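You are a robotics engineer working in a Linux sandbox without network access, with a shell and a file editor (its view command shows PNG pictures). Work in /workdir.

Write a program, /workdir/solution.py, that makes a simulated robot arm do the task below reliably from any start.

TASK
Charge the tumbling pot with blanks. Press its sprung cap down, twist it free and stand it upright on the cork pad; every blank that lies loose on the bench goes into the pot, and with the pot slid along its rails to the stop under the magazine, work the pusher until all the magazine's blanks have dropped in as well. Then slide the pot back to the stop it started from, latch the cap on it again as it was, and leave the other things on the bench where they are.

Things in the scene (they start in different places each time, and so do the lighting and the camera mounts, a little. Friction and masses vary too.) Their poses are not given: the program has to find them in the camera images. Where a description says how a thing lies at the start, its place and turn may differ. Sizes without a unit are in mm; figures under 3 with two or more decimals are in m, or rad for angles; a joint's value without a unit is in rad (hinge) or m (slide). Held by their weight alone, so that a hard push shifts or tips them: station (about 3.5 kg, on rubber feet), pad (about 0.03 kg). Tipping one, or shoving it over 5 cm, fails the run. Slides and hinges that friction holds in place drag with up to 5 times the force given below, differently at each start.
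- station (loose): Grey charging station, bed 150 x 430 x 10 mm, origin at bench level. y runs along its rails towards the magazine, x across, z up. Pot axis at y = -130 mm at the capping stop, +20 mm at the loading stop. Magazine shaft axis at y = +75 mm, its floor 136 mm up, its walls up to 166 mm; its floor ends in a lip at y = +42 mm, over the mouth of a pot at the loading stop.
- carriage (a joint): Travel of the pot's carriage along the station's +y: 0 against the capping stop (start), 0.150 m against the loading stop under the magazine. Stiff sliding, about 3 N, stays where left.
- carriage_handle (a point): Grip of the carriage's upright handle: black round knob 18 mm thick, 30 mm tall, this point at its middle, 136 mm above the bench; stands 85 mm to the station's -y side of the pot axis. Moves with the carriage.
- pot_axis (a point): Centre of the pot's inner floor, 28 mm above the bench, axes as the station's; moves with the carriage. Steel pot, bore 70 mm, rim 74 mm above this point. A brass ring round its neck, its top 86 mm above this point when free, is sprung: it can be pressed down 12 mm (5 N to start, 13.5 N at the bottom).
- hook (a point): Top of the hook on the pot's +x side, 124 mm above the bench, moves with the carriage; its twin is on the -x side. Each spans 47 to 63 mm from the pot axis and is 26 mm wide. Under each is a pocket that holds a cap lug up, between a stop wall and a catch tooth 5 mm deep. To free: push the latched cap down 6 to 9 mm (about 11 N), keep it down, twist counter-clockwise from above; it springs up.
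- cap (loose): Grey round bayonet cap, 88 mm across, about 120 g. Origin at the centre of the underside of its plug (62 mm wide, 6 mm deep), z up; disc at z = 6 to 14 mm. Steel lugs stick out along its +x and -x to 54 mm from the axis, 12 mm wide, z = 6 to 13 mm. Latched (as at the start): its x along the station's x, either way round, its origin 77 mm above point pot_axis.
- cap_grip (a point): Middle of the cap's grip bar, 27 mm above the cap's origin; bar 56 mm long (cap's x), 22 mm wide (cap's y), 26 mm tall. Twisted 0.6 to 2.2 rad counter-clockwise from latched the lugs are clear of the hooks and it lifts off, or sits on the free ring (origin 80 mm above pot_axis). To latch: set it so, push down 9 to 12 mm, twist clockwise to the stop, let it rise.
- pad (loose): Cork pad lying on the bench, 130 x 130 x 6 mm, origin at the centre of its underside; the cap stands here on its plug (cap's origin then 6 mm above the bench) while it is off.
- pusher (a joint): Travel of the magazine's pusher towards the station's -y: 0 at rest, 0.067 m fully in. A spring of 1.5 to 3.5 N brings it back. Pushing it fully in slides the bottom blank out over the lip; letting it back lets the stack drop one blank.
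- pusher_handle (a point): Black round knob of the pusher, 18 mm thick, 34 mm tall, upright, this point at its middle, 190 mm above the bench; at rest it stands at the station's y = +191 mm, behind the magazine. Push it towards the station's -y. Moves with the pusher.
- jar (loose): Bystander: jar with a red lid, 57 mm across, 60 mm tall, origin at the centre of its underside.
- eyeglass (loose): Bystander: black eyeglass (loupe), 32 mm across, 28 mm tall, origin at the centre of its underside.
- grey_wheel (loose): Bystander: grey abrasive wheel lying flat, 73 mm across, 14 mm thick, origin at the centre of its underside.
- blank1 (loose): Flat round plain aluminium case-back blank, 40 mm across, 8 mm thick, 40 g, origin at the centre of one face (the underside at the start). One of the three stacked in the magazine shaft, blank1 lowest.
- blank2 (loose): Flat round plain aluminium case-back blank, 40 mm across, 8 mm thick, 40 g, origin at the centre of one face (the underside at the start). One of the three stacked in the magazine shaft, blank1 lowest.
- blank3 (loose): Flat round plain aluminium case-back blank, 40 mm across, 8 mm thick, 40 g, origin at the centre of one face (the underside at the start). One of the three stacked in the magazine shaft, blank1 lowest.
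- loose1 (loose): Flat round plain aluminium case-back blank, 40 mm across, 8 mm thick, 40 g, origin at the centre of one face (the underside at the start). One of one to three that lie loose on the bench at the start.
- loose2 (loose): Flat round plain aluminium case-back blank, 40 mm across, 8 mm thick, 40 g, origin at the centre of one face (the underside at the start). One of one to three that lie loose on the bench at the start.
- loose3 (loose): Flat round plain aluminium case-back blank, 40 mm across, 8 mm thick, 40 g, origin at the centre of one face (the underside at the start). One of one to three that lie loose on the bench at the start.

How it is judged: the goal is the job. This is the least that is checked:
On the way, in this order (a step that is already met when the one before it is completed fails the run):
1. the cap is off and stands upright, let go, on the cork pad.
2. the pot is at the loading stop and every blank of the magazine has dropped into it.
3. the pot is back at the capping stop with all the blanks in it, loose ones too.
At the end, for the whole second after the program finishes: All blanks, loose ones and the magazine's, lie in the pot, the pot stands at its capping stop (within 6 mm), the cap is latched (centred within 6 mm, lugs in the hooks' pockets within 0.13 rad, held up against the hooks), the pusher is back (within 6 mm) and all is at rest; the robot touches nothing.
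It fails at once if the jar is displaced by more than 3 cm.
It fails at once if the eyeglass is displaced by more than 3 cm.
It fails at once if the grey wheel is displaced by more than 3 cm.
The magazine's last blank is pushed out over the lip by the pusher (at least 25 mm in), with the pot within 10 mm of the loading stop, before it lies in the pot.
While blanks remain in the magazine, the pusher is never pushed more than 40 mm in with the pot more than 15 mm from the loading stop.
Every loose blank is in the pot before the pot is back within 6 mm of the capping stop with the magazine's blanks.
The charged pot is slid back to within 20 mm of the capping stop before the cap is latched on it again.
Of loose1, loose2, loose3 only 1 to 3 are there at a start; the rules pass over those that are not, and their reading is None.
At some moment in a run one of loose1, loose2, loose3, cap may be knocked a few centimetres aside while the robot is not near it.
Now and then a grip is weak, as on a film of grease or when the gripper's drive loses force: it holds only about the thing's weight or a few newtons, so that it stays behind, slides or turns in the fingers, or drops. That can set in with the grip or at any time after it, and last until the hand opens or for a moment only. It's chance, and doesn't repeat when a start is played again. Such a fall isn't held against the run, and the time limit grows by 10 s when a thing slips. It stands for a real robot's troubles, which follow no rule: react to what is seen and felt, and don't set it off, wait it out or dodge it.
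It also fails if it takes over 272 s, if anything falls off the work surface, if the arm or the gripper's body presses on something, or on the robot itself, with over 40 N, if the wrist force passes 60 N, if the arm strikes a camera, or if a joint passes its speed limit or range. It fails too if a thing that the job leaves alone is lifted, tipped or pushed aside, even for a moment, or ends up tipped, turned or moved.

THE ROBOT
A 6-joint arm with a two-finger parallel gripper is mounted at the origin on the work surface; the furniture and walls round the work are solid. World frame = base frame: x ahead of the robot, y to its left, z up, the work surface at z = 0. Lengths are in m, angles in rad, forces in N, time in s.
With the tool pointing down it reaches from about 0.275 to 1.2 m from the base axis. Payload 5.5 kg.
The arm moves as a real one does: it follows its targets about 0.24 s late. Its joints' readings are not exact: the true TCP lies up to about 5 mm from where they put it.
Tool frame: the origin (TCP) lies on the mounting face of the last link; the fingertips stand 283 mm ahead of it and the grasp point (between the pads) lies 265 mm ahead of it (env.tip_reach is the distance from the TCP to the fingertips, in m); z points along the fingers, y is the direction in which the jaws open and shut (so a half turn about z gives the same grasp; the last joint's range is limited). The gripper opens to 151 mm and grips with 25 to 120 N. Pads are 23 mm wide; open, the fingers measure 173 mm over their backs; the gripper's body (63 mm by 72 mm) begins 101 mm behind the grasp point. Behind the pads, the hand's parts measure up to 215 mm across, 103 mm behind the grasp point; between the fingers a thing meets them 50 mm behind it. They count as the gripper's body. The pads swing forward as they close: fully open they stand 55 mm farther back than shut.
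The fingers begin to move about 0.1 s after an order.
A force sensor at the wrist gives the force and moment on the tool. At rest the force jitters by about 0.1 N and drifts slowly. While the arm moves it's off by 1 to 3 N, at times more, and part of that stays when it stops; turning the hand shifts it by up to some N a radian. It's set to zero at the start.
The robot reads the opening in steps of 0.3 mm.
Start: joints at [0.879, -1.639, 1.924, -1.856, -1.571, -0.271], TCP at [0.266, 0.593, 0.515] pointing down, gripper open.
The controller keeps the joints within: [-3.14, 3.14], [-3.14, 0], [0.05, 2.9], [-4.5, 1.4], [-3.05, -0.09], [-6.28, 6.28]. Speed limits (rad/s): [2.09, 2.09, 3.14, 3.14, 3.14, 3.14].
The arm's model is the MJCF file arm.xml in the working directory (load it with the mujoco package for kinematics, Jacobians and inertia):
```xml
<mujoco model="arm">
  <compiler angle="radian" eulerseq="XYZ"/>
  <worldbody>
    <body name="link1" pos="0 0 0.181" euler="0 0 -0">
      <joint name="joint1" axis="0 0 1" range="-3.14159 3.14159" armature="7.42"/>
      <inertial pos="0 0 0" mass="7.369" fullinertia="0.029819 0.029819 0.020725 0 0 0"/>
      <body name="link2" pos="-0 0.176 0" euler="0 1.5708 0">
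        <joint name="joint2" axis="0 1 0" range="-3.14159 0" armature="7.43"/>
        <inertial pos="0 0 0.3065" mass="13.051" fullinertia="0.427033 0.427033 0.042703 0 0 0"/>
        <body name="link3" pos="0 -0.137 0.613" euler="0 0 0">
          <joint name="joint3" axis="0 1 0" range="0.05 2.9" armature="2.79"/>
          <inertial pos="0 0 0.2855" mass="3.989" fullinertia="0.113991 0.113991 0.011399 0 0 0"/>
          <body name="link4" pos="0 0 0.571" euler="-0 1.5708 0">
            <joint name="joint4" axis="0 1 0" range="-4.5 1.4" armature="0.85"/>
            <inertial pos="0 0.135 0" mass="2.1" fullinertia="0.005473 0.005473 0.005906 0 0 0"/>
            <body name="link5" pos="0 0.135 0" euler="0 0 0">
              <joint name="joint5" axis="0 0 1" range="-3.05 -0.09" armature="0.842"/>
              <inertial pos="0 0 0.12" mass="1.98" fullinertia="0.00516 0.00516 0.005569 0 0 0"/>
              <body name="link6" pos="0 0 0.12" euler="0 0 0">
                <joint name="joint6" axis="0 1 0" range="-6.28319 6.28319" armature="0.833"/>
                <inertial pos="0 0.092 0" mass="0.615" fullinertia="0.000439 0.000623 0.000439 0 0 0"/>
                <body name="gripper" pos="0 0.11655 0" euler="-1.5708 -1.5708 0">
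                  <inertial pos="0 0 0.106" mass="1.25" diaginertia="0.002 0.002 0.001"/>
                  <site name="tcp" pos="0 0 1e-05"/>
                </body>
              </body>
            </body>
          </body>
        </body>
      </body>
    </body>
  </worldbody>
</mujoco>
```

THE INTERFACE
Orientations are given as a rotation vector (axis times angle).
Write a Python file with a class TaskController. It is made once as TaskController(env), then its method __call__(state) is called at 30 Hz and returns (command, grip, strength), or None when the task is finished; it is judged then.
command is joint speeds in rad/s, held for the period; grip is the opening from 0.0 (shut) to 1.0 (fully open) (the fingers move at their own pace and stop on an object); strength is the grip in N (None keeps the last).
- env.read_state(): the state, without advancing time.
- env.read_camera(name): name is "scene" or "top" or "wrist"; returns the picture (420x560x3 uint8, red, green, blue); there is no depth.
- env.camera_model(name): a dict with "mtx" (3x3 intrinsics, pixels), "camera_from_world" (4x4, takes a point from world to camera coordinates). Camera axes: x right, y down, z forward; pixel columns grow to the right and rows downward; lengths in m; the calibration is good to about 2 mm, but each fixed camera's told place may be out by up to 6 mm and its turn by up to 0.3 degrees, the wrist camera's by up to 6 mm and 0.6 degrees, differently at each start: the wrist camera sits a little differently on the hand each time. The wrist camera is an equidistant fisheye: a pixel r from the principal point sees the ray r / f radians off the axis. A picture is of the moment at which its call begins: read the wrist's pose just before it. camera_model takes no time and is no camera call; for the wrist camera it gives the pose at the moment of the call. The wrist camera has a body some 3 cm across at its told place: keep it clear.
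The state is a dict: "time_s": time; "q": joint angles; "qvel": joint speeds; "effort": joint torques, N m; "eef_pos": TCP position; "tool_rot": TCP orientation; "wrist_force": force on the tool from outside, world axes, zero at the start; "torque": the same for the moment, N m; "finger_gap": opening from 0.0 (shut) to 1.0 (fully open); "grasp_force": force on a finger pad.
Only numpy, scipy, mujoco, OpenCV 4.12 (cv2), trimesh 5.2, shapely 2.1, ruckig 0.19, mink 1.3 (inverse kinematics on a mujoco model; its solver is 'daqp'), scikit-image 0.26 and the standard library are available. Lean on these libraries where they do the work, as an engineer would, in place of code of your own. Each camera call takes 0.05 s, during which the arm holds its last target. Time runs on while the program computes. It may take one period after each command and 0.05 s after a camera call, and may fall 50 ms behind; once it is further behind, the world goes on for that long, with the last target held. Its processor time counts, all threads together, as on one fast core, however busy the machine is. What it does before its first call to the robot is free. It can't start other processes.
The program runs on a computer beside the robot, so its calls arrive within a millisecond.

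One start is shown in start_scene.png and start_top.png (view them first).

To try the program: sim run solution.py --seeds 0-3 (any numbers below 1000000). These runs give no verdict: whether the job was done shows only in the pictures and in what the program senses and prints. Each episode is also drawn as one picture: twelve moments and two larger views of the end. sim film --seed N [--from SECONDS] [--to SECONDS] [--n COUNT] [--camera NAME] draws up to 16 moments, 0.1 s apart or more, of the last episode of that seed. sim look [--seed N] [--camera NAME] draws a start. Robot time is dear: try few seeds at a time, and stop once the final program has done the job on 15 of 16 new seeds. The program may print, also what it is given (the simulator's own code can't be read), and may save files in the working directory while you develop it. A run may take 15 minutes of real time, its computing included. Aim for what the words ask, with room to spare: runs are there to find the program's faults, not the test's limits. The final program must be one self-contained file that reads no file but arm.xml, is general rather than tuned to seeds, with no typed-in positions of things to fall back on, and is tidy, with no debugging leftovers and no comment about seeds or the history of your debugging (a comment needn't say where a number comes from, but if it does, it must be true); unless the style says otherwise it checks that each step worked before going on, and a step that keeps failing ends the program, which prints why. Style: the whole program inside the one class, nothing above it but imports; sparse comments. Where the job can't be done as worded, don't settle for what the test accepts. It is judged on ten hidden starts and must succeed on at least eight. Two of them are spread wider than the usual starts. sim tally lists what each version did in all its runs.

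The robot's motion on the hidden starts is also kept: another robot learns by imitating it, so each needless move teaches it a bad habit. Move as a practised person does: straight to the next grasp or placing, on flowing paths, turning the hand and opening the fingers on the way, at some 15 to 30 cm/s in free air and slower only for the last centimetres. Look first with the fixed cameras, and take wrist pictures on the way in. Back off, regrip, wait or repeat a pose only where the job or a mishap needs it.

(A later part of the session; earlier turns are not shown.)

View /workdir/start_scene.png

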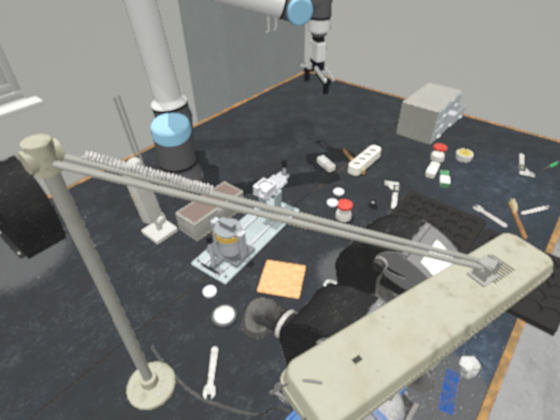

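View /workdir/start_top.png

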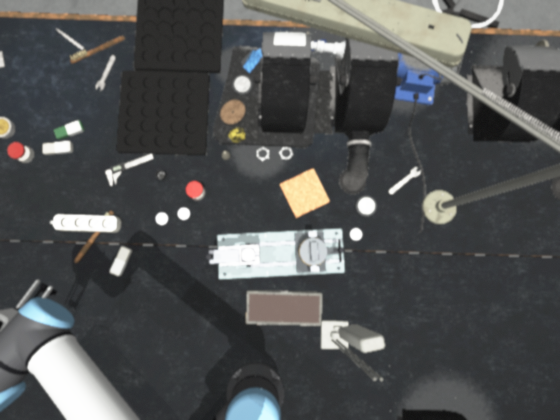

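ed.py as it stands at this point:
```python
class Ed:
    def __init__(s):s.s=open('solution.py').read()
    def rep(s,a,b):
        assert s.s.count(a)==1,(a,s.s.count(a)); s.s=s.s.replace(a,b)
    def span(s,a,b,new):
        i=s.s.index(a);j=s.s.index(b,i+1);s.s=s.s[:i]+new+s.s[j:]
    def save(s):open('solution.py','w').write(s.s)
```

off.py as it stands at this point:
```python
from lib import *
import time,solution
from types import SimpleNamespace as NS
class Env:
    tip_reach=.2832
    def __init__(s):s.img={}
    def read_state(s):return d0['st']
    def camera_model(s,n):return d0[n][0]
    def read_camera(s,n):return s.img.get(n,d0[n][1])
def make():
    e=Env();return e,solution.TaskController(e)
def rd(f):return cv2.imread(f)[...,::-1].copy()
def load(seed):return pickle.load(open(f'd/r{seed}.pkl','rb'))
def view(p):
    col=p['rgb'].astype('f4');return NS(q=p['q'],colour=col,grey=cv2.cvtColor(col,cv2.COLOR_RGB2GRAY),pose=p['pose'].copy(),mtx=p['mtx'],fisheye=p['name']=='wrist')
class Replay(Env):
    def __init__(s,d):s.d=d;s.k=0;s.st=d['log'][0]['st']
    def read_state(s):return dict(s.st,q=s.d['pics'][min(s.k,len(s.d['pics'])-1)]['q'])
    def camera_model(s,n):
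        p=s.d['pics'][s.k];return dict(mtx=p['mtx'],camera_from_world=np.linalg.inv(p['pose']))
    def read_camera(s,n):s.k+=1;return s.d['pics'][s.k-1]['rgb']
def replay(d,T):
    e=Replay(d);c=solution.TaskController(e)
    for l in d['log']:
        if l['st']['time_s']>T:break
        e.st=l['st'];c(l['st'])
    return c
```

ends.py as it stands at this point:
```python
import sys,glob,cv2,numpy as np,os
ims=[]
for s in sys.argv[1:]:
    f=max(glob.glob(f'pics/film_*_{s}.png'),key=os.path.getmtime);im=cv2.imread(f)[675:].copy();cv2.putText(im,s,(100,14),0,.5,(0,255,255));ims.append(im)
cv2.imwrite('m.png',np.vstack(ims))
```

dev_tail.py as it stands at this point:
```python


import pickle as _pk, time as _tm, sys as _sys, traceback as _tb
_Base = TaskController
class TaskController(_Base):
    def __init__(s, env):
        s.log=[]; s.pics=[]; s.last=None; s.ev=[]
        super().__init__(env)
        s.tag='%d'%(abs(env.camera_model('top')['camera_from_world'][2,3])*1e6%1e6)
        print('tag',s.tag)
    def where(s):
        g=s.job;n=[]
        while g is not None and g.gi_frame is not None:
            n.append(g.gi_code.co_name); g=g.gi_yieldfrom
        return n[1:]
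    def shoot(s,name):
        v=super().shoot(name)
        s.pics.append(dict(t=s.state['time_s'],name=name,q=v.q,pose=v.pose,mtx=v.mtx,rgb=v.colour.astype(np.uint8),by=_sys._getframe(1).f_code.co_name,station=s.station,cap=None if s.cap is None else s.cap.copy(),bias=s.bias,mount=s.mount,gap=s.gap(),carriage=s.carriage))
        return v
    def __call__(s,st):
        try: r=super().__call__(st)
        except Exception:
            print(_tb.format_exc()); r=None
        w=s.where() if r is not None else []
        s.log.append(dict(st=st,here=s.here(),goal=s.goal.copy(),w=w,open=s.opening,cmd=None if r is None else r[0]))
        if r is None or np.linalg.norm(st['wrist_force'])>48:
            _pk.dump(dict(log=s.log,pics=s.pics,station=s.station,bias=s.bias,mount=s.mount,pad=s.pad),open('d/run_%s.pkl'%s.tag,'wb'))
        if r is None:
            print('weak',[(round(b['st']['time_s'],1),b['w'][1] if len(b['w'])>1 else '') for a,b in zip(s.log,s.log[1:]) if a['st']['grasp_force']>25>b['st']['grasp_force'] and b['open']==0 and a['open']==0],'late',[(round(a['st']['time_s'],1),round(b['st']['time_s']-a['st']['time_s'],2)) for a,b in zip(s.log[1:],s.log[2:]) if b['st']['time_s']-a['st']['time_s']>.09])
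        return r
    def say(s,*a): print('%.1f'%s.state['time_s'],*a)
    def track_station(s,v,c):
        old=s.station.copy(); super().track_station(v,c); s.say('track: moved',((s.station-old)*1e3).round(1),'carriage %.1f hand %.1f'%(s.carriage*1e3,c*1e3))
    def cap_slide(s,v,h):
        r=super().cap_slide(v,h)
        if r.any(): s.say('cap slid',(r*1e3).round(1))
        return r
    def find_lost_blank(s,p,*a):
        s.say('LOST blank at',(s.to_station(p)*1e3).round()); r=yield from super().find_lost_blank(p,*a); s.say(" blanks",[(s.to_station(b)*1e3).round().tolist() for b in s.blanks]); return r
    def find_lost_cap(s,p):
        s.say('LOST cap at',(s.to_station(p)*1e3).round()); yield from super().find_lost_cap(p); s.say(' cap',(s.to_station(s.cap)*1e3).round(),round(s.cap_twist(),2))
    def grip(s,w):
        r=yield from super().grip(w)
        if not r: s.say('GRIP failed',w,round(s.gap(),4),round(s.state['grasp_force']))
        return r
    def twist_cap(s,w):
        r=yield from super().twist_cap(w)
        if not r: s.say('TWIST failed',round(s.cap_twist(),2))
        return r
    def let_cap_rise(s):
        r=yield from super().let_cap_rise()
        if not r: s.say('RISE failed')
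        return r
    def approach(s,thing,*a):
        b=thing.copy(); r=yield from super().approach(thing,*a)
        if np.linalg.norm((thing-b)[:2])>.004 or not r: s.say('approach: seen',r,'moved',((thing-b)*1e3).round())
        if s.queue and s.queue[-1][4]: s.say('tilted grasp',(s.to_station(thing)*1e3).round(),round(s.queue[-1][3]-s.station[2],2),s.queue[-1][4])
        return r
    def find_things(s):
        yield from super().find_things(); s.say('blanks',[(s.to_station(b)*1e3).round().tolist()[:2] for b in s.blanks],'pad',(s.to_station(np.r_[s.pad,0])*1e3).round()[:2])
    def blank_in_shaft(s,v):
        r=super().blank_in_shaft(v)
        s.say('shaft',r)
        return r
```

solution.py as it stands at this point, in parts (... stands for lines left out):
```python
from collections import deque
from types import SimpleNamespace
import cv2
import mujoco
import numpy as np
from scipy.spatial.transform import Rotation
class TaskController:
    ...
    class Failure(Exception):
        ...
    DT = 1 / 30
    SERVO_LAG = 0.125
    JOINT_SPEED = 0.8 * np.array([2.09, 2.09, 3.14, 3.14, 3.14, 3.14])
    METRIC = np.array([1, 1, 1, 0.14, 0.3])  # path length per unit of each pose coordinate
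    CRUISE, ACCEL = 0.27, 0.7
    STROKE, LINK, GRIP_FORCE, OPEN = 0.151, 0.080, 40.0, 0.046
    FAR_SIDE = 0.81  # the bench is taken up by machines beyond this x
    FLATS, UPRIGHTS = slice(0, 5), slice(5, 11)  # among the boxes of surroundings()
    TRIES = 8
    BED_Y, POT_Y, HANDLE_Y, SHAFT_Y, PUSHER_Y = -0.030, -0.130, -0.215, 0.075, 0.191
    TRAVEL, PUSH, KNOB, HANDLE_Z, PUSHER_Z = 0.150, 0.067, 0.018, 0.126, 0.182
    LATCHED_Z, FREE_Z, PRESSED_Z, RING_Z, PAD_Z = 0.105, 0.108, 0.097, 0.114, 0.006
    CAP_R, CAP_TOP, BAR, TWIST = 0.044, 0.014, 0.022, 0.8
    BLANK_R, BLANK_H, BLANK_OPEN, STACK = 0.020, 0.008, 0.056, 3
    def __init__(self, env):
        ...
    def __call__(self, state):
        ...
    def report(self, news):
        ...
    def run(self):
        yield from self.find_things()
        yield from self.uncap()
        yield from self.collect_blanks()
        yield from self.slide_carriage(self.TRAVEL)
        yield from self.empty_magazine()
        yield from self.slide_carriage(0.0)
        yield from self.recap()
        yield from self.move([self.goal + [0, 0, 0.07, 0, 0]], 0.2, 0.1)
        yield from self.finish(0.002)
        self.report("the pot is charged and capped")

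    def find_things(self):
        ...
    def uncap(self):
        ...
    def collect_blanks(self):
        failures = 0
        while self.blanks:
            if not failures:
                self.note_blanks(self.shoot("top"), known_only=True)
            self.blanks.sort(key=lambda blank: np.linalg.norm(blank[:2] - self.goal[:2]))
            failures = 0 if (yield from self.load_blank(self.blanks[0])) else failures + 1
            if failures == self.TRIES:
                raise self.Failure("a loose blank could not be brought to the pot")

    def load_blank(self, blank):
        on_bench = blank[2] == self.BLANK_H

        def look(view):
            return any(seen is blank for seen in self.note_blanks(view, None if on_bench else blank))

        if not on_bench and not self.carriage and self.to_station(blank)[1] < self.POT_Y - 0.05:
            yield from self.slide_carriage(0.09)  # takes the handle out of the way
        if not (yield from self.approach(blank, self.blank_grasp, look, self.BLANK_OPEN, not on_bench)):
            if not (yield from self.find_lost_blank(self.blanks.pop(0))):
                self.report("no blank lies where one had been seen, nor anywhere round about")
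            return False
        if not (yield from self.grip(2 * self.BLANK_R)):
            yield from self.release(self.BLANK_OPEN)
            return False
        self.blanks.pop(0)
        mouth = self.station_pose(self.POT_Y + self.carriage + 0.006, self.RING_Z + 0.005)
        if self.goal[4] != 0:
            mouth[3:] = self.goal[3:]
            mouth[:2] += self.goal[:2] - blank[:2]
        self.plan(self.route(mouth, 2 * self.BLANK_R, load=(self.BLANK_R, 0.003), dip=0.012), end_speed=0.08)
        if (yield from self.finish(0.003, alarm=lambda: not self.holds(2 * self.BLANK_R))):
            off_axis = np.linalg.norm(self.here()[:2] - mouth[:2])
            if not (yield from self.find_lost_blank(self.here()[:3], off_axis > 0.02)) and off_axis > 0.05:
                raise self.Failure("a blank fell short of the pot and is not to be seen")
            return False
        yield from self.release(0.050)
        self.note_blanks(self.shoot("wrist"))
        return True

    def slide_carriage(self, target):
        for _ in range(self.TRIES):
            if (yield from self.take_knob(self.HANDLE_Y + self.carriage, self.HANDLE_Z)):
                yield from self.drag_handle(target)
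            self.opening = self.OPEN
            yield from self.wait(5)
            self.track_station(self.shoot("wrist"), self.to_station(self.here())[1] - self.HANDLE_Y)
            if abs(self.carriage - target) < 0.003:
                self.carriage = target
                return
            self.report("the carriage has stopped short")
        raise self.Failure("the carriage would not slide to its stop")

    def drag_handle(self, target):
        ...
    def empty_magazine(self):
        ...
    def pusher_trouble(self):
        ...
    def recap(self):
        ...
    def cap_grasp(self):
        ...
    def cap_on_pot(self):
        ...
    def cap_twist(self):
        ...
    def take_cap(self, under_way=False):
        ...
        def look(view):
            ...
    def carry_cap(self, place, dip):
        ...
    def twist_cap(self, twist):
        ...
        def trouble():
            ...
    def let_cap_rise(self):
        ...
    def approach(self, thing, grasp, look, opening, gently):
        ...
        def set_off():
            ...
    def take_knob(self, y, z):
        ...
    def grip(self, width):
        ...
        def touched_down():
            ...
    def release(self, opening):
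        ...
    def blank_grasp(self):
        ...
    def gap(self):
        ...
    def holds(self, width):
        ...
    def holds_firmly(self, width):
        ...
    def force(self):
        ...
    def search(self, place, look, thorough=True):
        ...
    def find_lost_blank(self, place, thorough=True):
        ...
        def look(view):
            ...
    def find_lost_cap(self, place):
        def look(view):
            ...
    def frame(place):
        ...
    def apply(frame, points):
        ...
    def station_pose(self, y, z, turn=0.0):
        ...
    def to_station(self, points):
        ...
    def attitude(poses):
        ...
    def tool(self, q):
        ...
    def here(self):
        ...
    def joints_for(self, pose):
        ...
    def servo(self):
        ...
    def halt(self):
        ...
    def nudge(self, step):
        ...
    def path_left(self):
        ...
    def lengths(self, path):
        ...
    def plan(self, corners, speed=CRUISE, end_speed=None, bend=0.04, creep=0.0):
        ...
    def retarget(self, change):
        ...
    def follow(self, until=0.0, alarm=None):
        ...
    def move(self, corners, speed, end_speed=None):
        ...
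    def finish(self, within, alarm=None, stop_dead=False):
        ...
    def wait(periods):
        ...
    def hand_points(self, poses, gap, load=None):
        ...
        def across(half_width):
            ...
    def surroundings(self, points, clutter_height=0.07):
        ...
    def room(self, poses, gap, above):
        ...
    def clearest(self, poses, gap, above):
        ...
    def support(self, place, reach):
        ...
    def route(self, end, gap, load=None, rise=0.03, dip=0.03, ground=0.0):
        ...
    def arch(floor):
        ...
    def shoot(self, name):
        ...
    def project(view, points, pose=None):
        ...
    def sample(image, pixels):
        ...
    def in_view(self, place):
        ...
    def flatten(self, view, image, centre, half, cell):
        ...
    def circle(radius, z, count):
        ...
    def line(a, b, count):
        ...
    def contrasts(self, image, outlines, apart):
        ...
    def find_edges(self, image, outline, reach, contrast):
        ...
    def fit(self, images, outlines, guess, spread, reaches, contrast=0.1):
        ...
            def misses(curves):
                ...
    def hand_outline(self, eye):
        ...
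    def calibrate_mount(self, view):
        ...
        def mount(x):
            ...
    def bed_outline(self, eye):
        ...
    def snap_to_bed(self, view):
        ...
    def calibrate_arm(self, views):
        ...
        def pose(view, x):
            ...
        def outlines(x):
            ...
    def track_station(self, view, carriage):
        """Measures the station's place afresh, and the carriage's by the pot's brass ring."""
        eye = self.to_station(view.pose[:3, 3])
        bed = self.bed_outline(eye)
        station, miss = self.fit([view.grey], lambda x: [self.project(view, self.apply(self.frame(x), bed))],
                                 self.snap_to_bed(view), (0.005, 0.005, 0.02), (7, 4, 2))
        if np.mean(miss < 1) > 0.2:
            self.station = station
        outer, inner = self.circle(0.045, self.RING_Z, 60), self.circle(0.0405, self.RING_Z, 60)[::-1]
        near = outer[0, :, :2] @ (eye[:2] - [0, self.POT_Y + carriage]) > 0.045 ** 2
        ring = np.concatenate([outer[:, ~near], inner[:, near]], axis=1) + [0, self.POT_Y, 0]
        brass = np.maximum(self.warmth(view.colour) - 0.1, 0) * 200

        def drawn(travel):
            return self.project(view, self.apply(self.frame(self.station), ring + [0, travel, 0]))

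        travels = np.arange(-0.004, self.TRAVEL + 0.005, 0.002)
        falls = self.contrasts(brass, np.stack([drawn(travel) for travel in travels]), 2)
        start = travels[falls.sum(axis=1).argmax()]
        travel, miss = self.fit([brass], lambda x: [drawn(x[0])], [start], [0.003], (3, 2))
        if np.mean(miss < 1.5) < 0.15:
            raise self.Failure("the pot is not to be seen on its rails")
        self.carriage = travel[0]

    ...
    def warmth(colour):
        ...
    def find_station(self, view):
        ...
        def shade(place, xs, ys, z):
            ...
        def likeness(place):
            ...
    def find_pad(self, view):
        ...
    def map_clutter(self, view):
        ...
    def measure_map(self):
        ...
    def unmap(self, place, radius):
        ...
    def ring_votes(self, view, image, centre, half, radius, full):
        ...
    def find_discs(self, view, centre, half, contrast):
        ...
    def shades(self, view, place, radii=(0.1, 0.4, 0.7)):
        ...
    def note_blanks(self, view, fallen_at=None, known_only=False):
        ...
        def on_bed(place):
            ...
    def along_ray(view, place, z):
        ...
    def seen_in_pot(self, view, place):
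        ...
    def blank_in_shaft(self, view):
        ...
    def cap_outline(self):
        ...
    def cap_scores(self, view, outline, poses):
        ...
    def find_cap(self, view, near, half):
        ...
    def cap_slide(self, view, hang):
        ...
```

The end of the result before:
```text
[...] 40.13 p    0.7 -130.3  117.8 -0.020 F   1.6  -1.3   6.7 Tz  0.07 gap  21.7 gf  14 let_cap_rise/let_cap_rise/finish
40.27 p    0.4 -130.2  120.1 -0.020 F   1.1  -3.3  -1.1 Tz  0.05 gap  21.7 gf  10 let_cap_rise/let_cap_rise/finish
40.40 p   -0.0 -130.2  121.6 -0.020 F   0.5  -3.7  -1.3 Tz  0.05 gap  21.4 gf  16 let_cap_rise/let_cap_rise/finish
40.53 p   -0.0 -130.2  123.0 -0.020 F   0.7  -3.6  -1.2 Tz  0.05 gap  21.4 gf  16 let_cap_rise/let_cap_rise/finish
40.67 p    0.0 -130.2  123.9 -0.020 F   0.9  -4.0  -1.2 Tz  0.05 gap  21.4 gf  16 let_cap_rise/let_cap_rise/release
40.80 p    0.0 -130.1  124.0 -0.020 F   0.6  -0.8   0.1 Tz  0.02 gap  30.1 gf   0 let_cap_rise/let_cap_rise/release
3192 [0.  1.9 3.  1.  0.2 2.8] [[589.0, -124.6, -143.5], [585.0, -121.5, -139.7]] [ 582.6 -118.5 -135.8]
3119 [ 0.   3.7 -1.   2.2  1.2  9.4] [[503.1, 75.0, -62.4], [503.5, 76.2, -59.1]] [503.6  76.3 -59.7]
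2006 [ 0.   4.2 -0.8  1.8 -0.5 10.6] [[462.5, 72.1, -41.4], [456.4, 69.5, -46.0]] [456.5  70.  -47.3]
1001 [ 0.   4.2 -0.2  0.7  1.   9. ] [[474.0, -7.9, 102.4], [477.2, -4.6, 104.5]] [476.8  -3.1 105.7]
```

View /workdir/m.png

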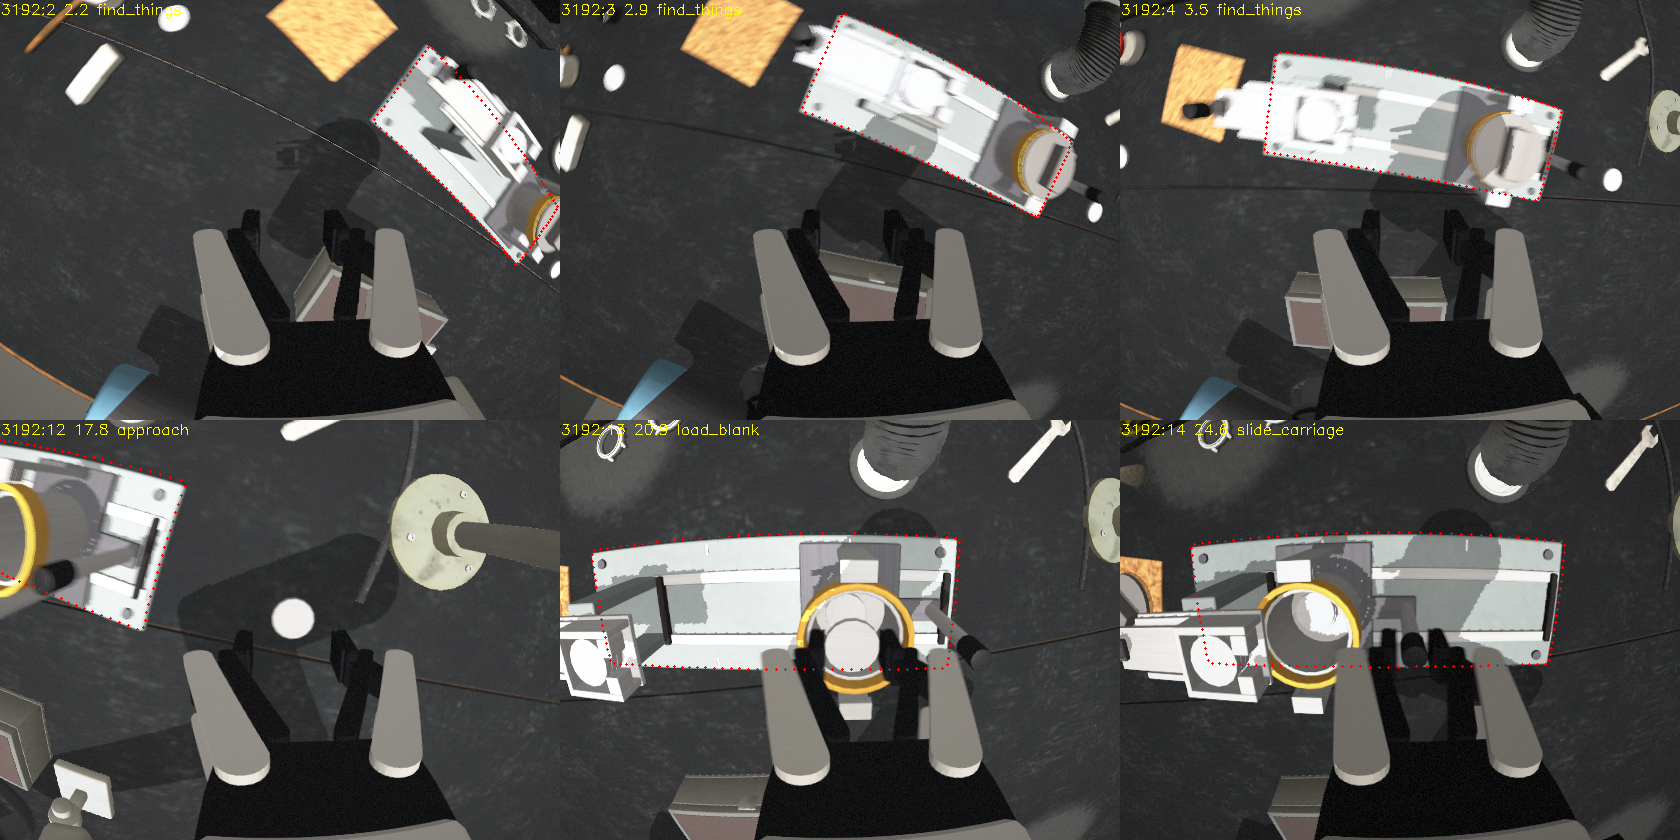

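```bash
cd /workdir && cat > e9.py <<'P'
from ed import Ed
e=Ed()
e.span("    def track_station(","        outer, inner = self.circle(0.045",'''    def track_station(self, view, guess):
        bed = self.bed_outline(self.to_station(view.pose[:3, 3]))
        station, miss = self.fit([view.grey], lambda x: [self.project(view, self.apply(self.frame(x), bed))],
                                 guess, (0.005, 0.005, 0.02), (7, 4, 2))
        if np.mean(miss < 1) > 0.2:
            self.station = station

    def track_carriage(self, view, carriage):
        """Measures the station's place afresh, and the carriage's by the pot's brass ring."""
        self.track_station(view, self.snap_to_bed(view))
        eye = self.to_station(view.pose[:3, 3])
''')
e.rep('self.track_station(self.shoot("wrist"), self.to_station','self.track_carriage(self.shoot("wrist"), self.to_station')
e.rep('''        self.note_blanks(self.shoot("wrist"))
        return True''','''        view = self.shoot("wrist")
        self.note_blanks(view)
        if not self.blanks:
            self.track_station(view, self.station)
        return True''')
e.save()
P
python e9.py; sed -i 's/def track_station(s,v,c)/def track_carriage(s,v,c)/; s/super().track_station(v,c)/super().track_carriage(v,c)/' dev_tail.py
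cat > t20.py <<'P'
from off import *
import glob,re
e,c=make()
for s in (0,1,2,3,4,5,14,18,21,28,42,1001,2006,3119,3192):
    d=load(s);P=d['pics'];k=[i for i,p in enumerate(P) if p['by']=='slide_carriage'][-2];ref=P[k+1]['station'];o=[]
    loc=lambda st:(c.apply(np.linalg.inv(c.frame(ref)),c.apply(c.frame(st),np.array([0,-.215,0])))[:2]-[0,-.215])*1e3
    for p in P:
        if p['by']=='load_blank':
            c.station=p['station'].copy();v=view(p);t=time.process_time();c.track_station(v,c.station);o.append((loc(c.station).round(1).tolist(),round(float(np.arctan2(*c.tool(v.q)[1::-1,0])-ref[2]),1)))
    print(s,'before',loc(P[5]['station']).round(1),'after',o,round(time.process_time()-t,3))
P
python t20.py
```

```text
0 before [-0.3 -0.3] after [([1.4, -0.6], 0.0), ([-0.0, 0.2], 0.0), ([-0.0, 0.2], 0.0)] 0.004
1 before [-0.4 -0.7] after [([-0.2, -0.0], 0.0), ([-0.3, -0.1], 0.0)] 0.004
2 before [-0.1 -1.3] after [([-0.2, -0.1], 0.0), ([1.2, -0.0], 0.4), ([-0.2, -0.0], 0.0)] 0.004
3 before [-0.4 -0.7] after [([-0.2, 0.2], 0.0), ([-0.1, 0.1], 0.0)] 0.004
4 before [ 0.1 -0.6] after [([-0.1, -0.1], 0.0), ([-0.1, 0.0], 0.0), ([-0.1, 0.0], 0.0)] 0.004
5 before [ 0.1 -0.8] after [([-0.1, 0.1], 0.0), ([-0.2, 0.1], 0.0)] 0.004
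14 before [-0.4 -0.6] after [([0.1, 0.2], 0.0)] 0.005
18 before [ 0.1 -1.3] after [([-0.0, -0.1], -0.0), ([-1.3, 2.5], 1.5)] 0.004
21 before [ 0.3 -0.7] after [([0.1, -0.3], 0.0)] 0.004
28 before [-0.1 -0.6] after [([-0.2, -0.0], 0.0), ([-0.2, 0.1], 0.0), ([-0.1, -0.2], -0.9)] 0.003
42 before [ 0.1 -0.8] after [([-0.3, 0.0], 0.0), ([-0.3, 0.0], 0.0)] 0.004
1001 before [-0.3 -1.6] after [([-0.1, 0.4], 0.0)] 0.004
2006 before [-0.4 -0.5] after [([-0.2, 0.1], 0.0), ([-0.1, -0.0], 0.0)] 0.004
3119 before [-0.1 -0.6] after [([0.0, 2.2], 1.3)] 0.003
3192 before [ 1.2 -3.3] after [([-0.3, 0.1], -0.0), ([-0.3, -0.0], -0.0)] 0.004
```

```bash
cd /workdir && python - <<'P'
from ed import Ed
e=Ed()
e.rep('''        if not self.blanks:
            self.track_station''','''        if mouth[4] == 0:
            self.track_station''')
e.save()
P
awk 'length>120' solution.py; md5sum solution.py; sed -n 125,165p solution.py; sim run solution.py --seeds 5000-5003 && python ends.py 5000 5001 5002 5003
```

View /workdir/m.png

```text
7da2dadec8a4b96a9358766a26730a21  solution.py

    def collect_blanks(self):
        failures = 0
        while self.blanks:
            if not failures:
                self.note_blanks(self.shoot("top"), known_only=True)
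            self.blanks.sort(key=lambda blank: np.linalg.norm(blank[:2] - self.goal[:2]))
            failures = 0 if (yield from self.load_blank(self.blanks[0])) else failures + 1
            if failures == self.TRIES:
                raise self.Failure("a loose blank could not be brought to the pot")

    def load_blank(self, blank):
        on_bench = blank[2] == self.BLANK_H

        def look(view):
            return any(seen is blank for seen in self.note_blanks(view, None if on_bench else blank))

        if not on_bench and not self.carriage and self.to_station(blank)[1] < self.POT_Y - 0.05:
            yield from self.slide_carriage(0.09)  # takes the handle out of the way
        if not (yield from self.approach(blank, self.blank_grasp, look, self.BLANK_OPEN, not on_bench)):
            if not (yield from self.find_lost_blank(self.blanks.pop(0))):
                self.report("no blank lies where one had been seen, nor anywhere round about")
            return False
        if not (yield from self.grip(2 * self.BLANK_R)):
            yield from self.release(self.BLANK_OPEN)
            return False
        self.blanks.pop(0)
        mouth = self.station_pose(self.POT_Y + self.carriage + 0.006, self.RING_Z + 0.005)
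        if self.goal[4] != 0:
            mouth[3:] = self.goal[3:]
            mouth[:2] += self.goal[:2] - blank[:2]
        self.plan(self.route(mouth, 2 * self.BLANK_R, load=(self.BLANK_R, 0.003), dip=0.012), end_speed=0.08)
        if (yield from self.finish(0.003, alarm=lambda: not self.holds(2 * self.BLANK_R))):
            off_axis = np.linalg.norm(self.here()[:2] - mouth[:2])
            if not (yield from self.find_lost_blank(self.here()[:3], off_axis > 0.02)) and off_axis > 0.05:
                raise self.Failure("a blank fell short of the pot and is not to be seen")
            return False
        yield from self.release(0.050)
        view = self.shoot("wrist")
        self.note_blanks(view)
        if mouth[4] == 0:
seed 5000: ran (56.67 s)
  peaks (forces smoothed over 0.04 s; joint_speed as a share of its limit): {'wrist_N': 30.16, 'joint_speed': 0.62}
  printed:
    45.1 s: heading for a place 62 mm aside
    55.4 s: the pot is charged and capped
seed 5001: ran (53.43 s)
  peaks (forces smoothed over 0.04 s; joint_speed as a share of its limit): {'wrist_N': 24.96, 'joint_speed': 0.34}
  printed:
    52.1 s: the pot is charged and capped
seed 5002: ran (61.47 s)
  peaks (forces smoothed over 0.04 s; joint_speed as a share of its limit): {'wrist_N': 30.13, 'joint_speed': 0.48}
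  printed:
    20.8 s: looking for a blank that has slipped or moved
    52.9 s: the cap has slipped or jammed in the twist
    56.6 s: the cap's lugs are not in the pockets
    60.2 s: the pot is charged and capped
seed 5003: ran (46.4 s)
  peaks (forces smoothed over 0.04 s; joint_speed as a share of its limit): {'wrist_N': 29.49, 'joint_speed': 0.34}
  printed:
    45.1 s: the pot is charged and capped
seed 5000 drawn, picture: /workdir/pics/film_75_5000.png
seed 5001 drawn, picture: /workdir/pics/film_75_5001.png
seed 5002 drawn, picture: /workdir/pics/film_75_5002.png
seed 5003 drawn, picture: /workdir/pics/film_75_5003.png
4 run
```

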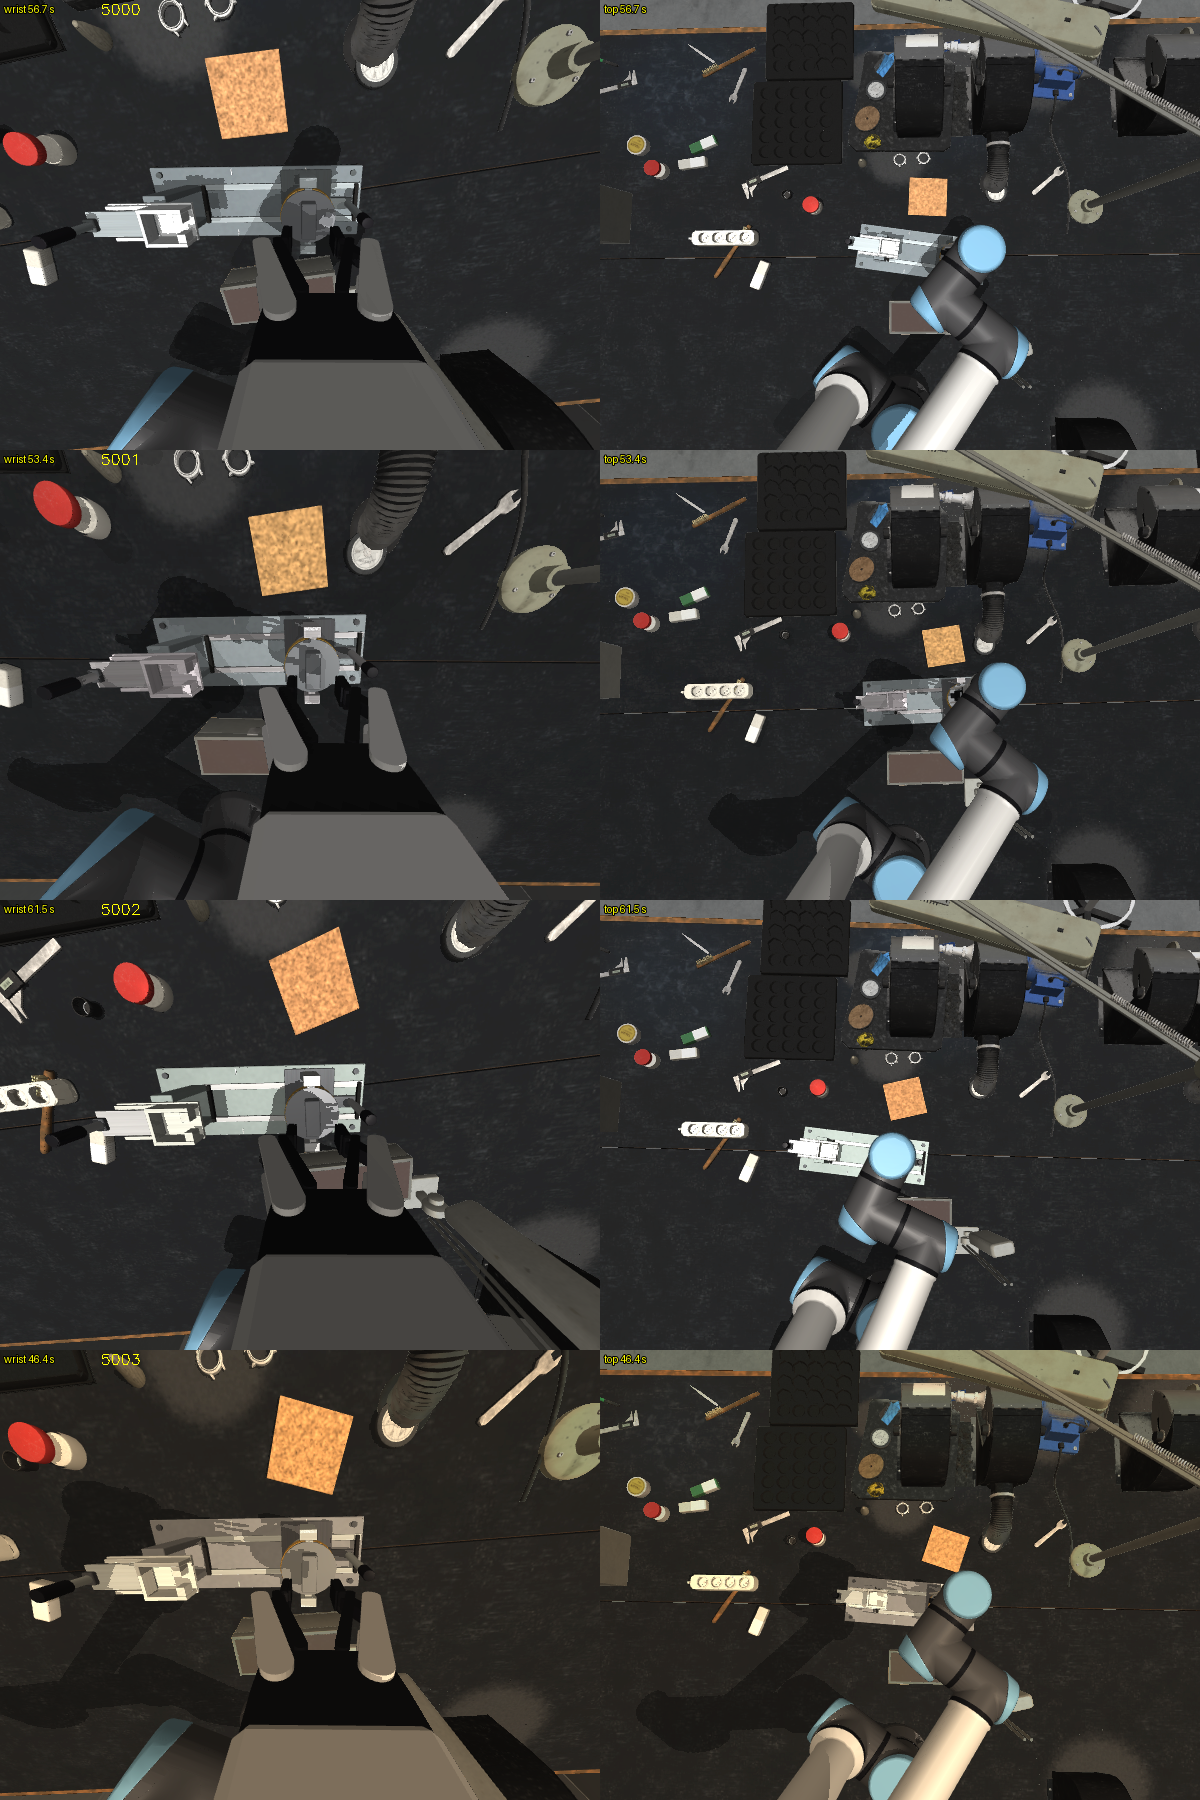

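```bash
cd /workdir && f=$(sim film --seed 5002 --from 45.5 --to 60 --n 16 --camera wrist | awk '{print $2}'); cp $f z.png; sim run solution.py --seeds 5004-5007 && python ends.py 5004 5005 5006 5007
```

View /workdir/z.png

View /workdir/m.png

```text
seed 5004: ran (42.5 s)
  peaks (forces smoothed over 0.04 s; joint_speed as a share of its limit): {'wrist_N': 24.09, 'joint_speed': 0.34}
  printed:
    41.2 s: the pot is charged and capped
seed 5005: ran (42.8 s)
  peaks (forces smoothed over 0.04 s; joint_speed as a share of its limit): {'wrist_N': 25.63, 'joint_speed': 0.34}
  printed:
    41.5 s: the pot is charged and capped
seed 5006: ran (46.07 s)
  peaks (forces smoothed over 0.04 s; joint_speed as a share of its limit): {'wrist_N': 30.61, 'joint_speed': 0.34}
  printed:
    39.5 s: the cap has slipped or jammed in the twist
    44.8 s: the pot is charged and capped
seed 5007: ran (50.25 s)
  peaks (forces smoothed over 0.04 s; joint_speed as a share of its limit): {'wrist_N': 24.23, 'joint_speed': 0.34}
  printed:
    17.6 s: looking for a blank that has slipped or moved
    49.0 s: the pot is charged and capped
seed 5004 drawn, picture: /workdir/pics/film_79_5004.png
seed 5005 drawn, picture: /workdir/pics/film_79_5005.png
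seed 5006 drawn, picture: /workdir/pics/film_79_5006.png
seed 5007 drawn, picture: /workdir/pics/film_79_5007.png
4 run
```

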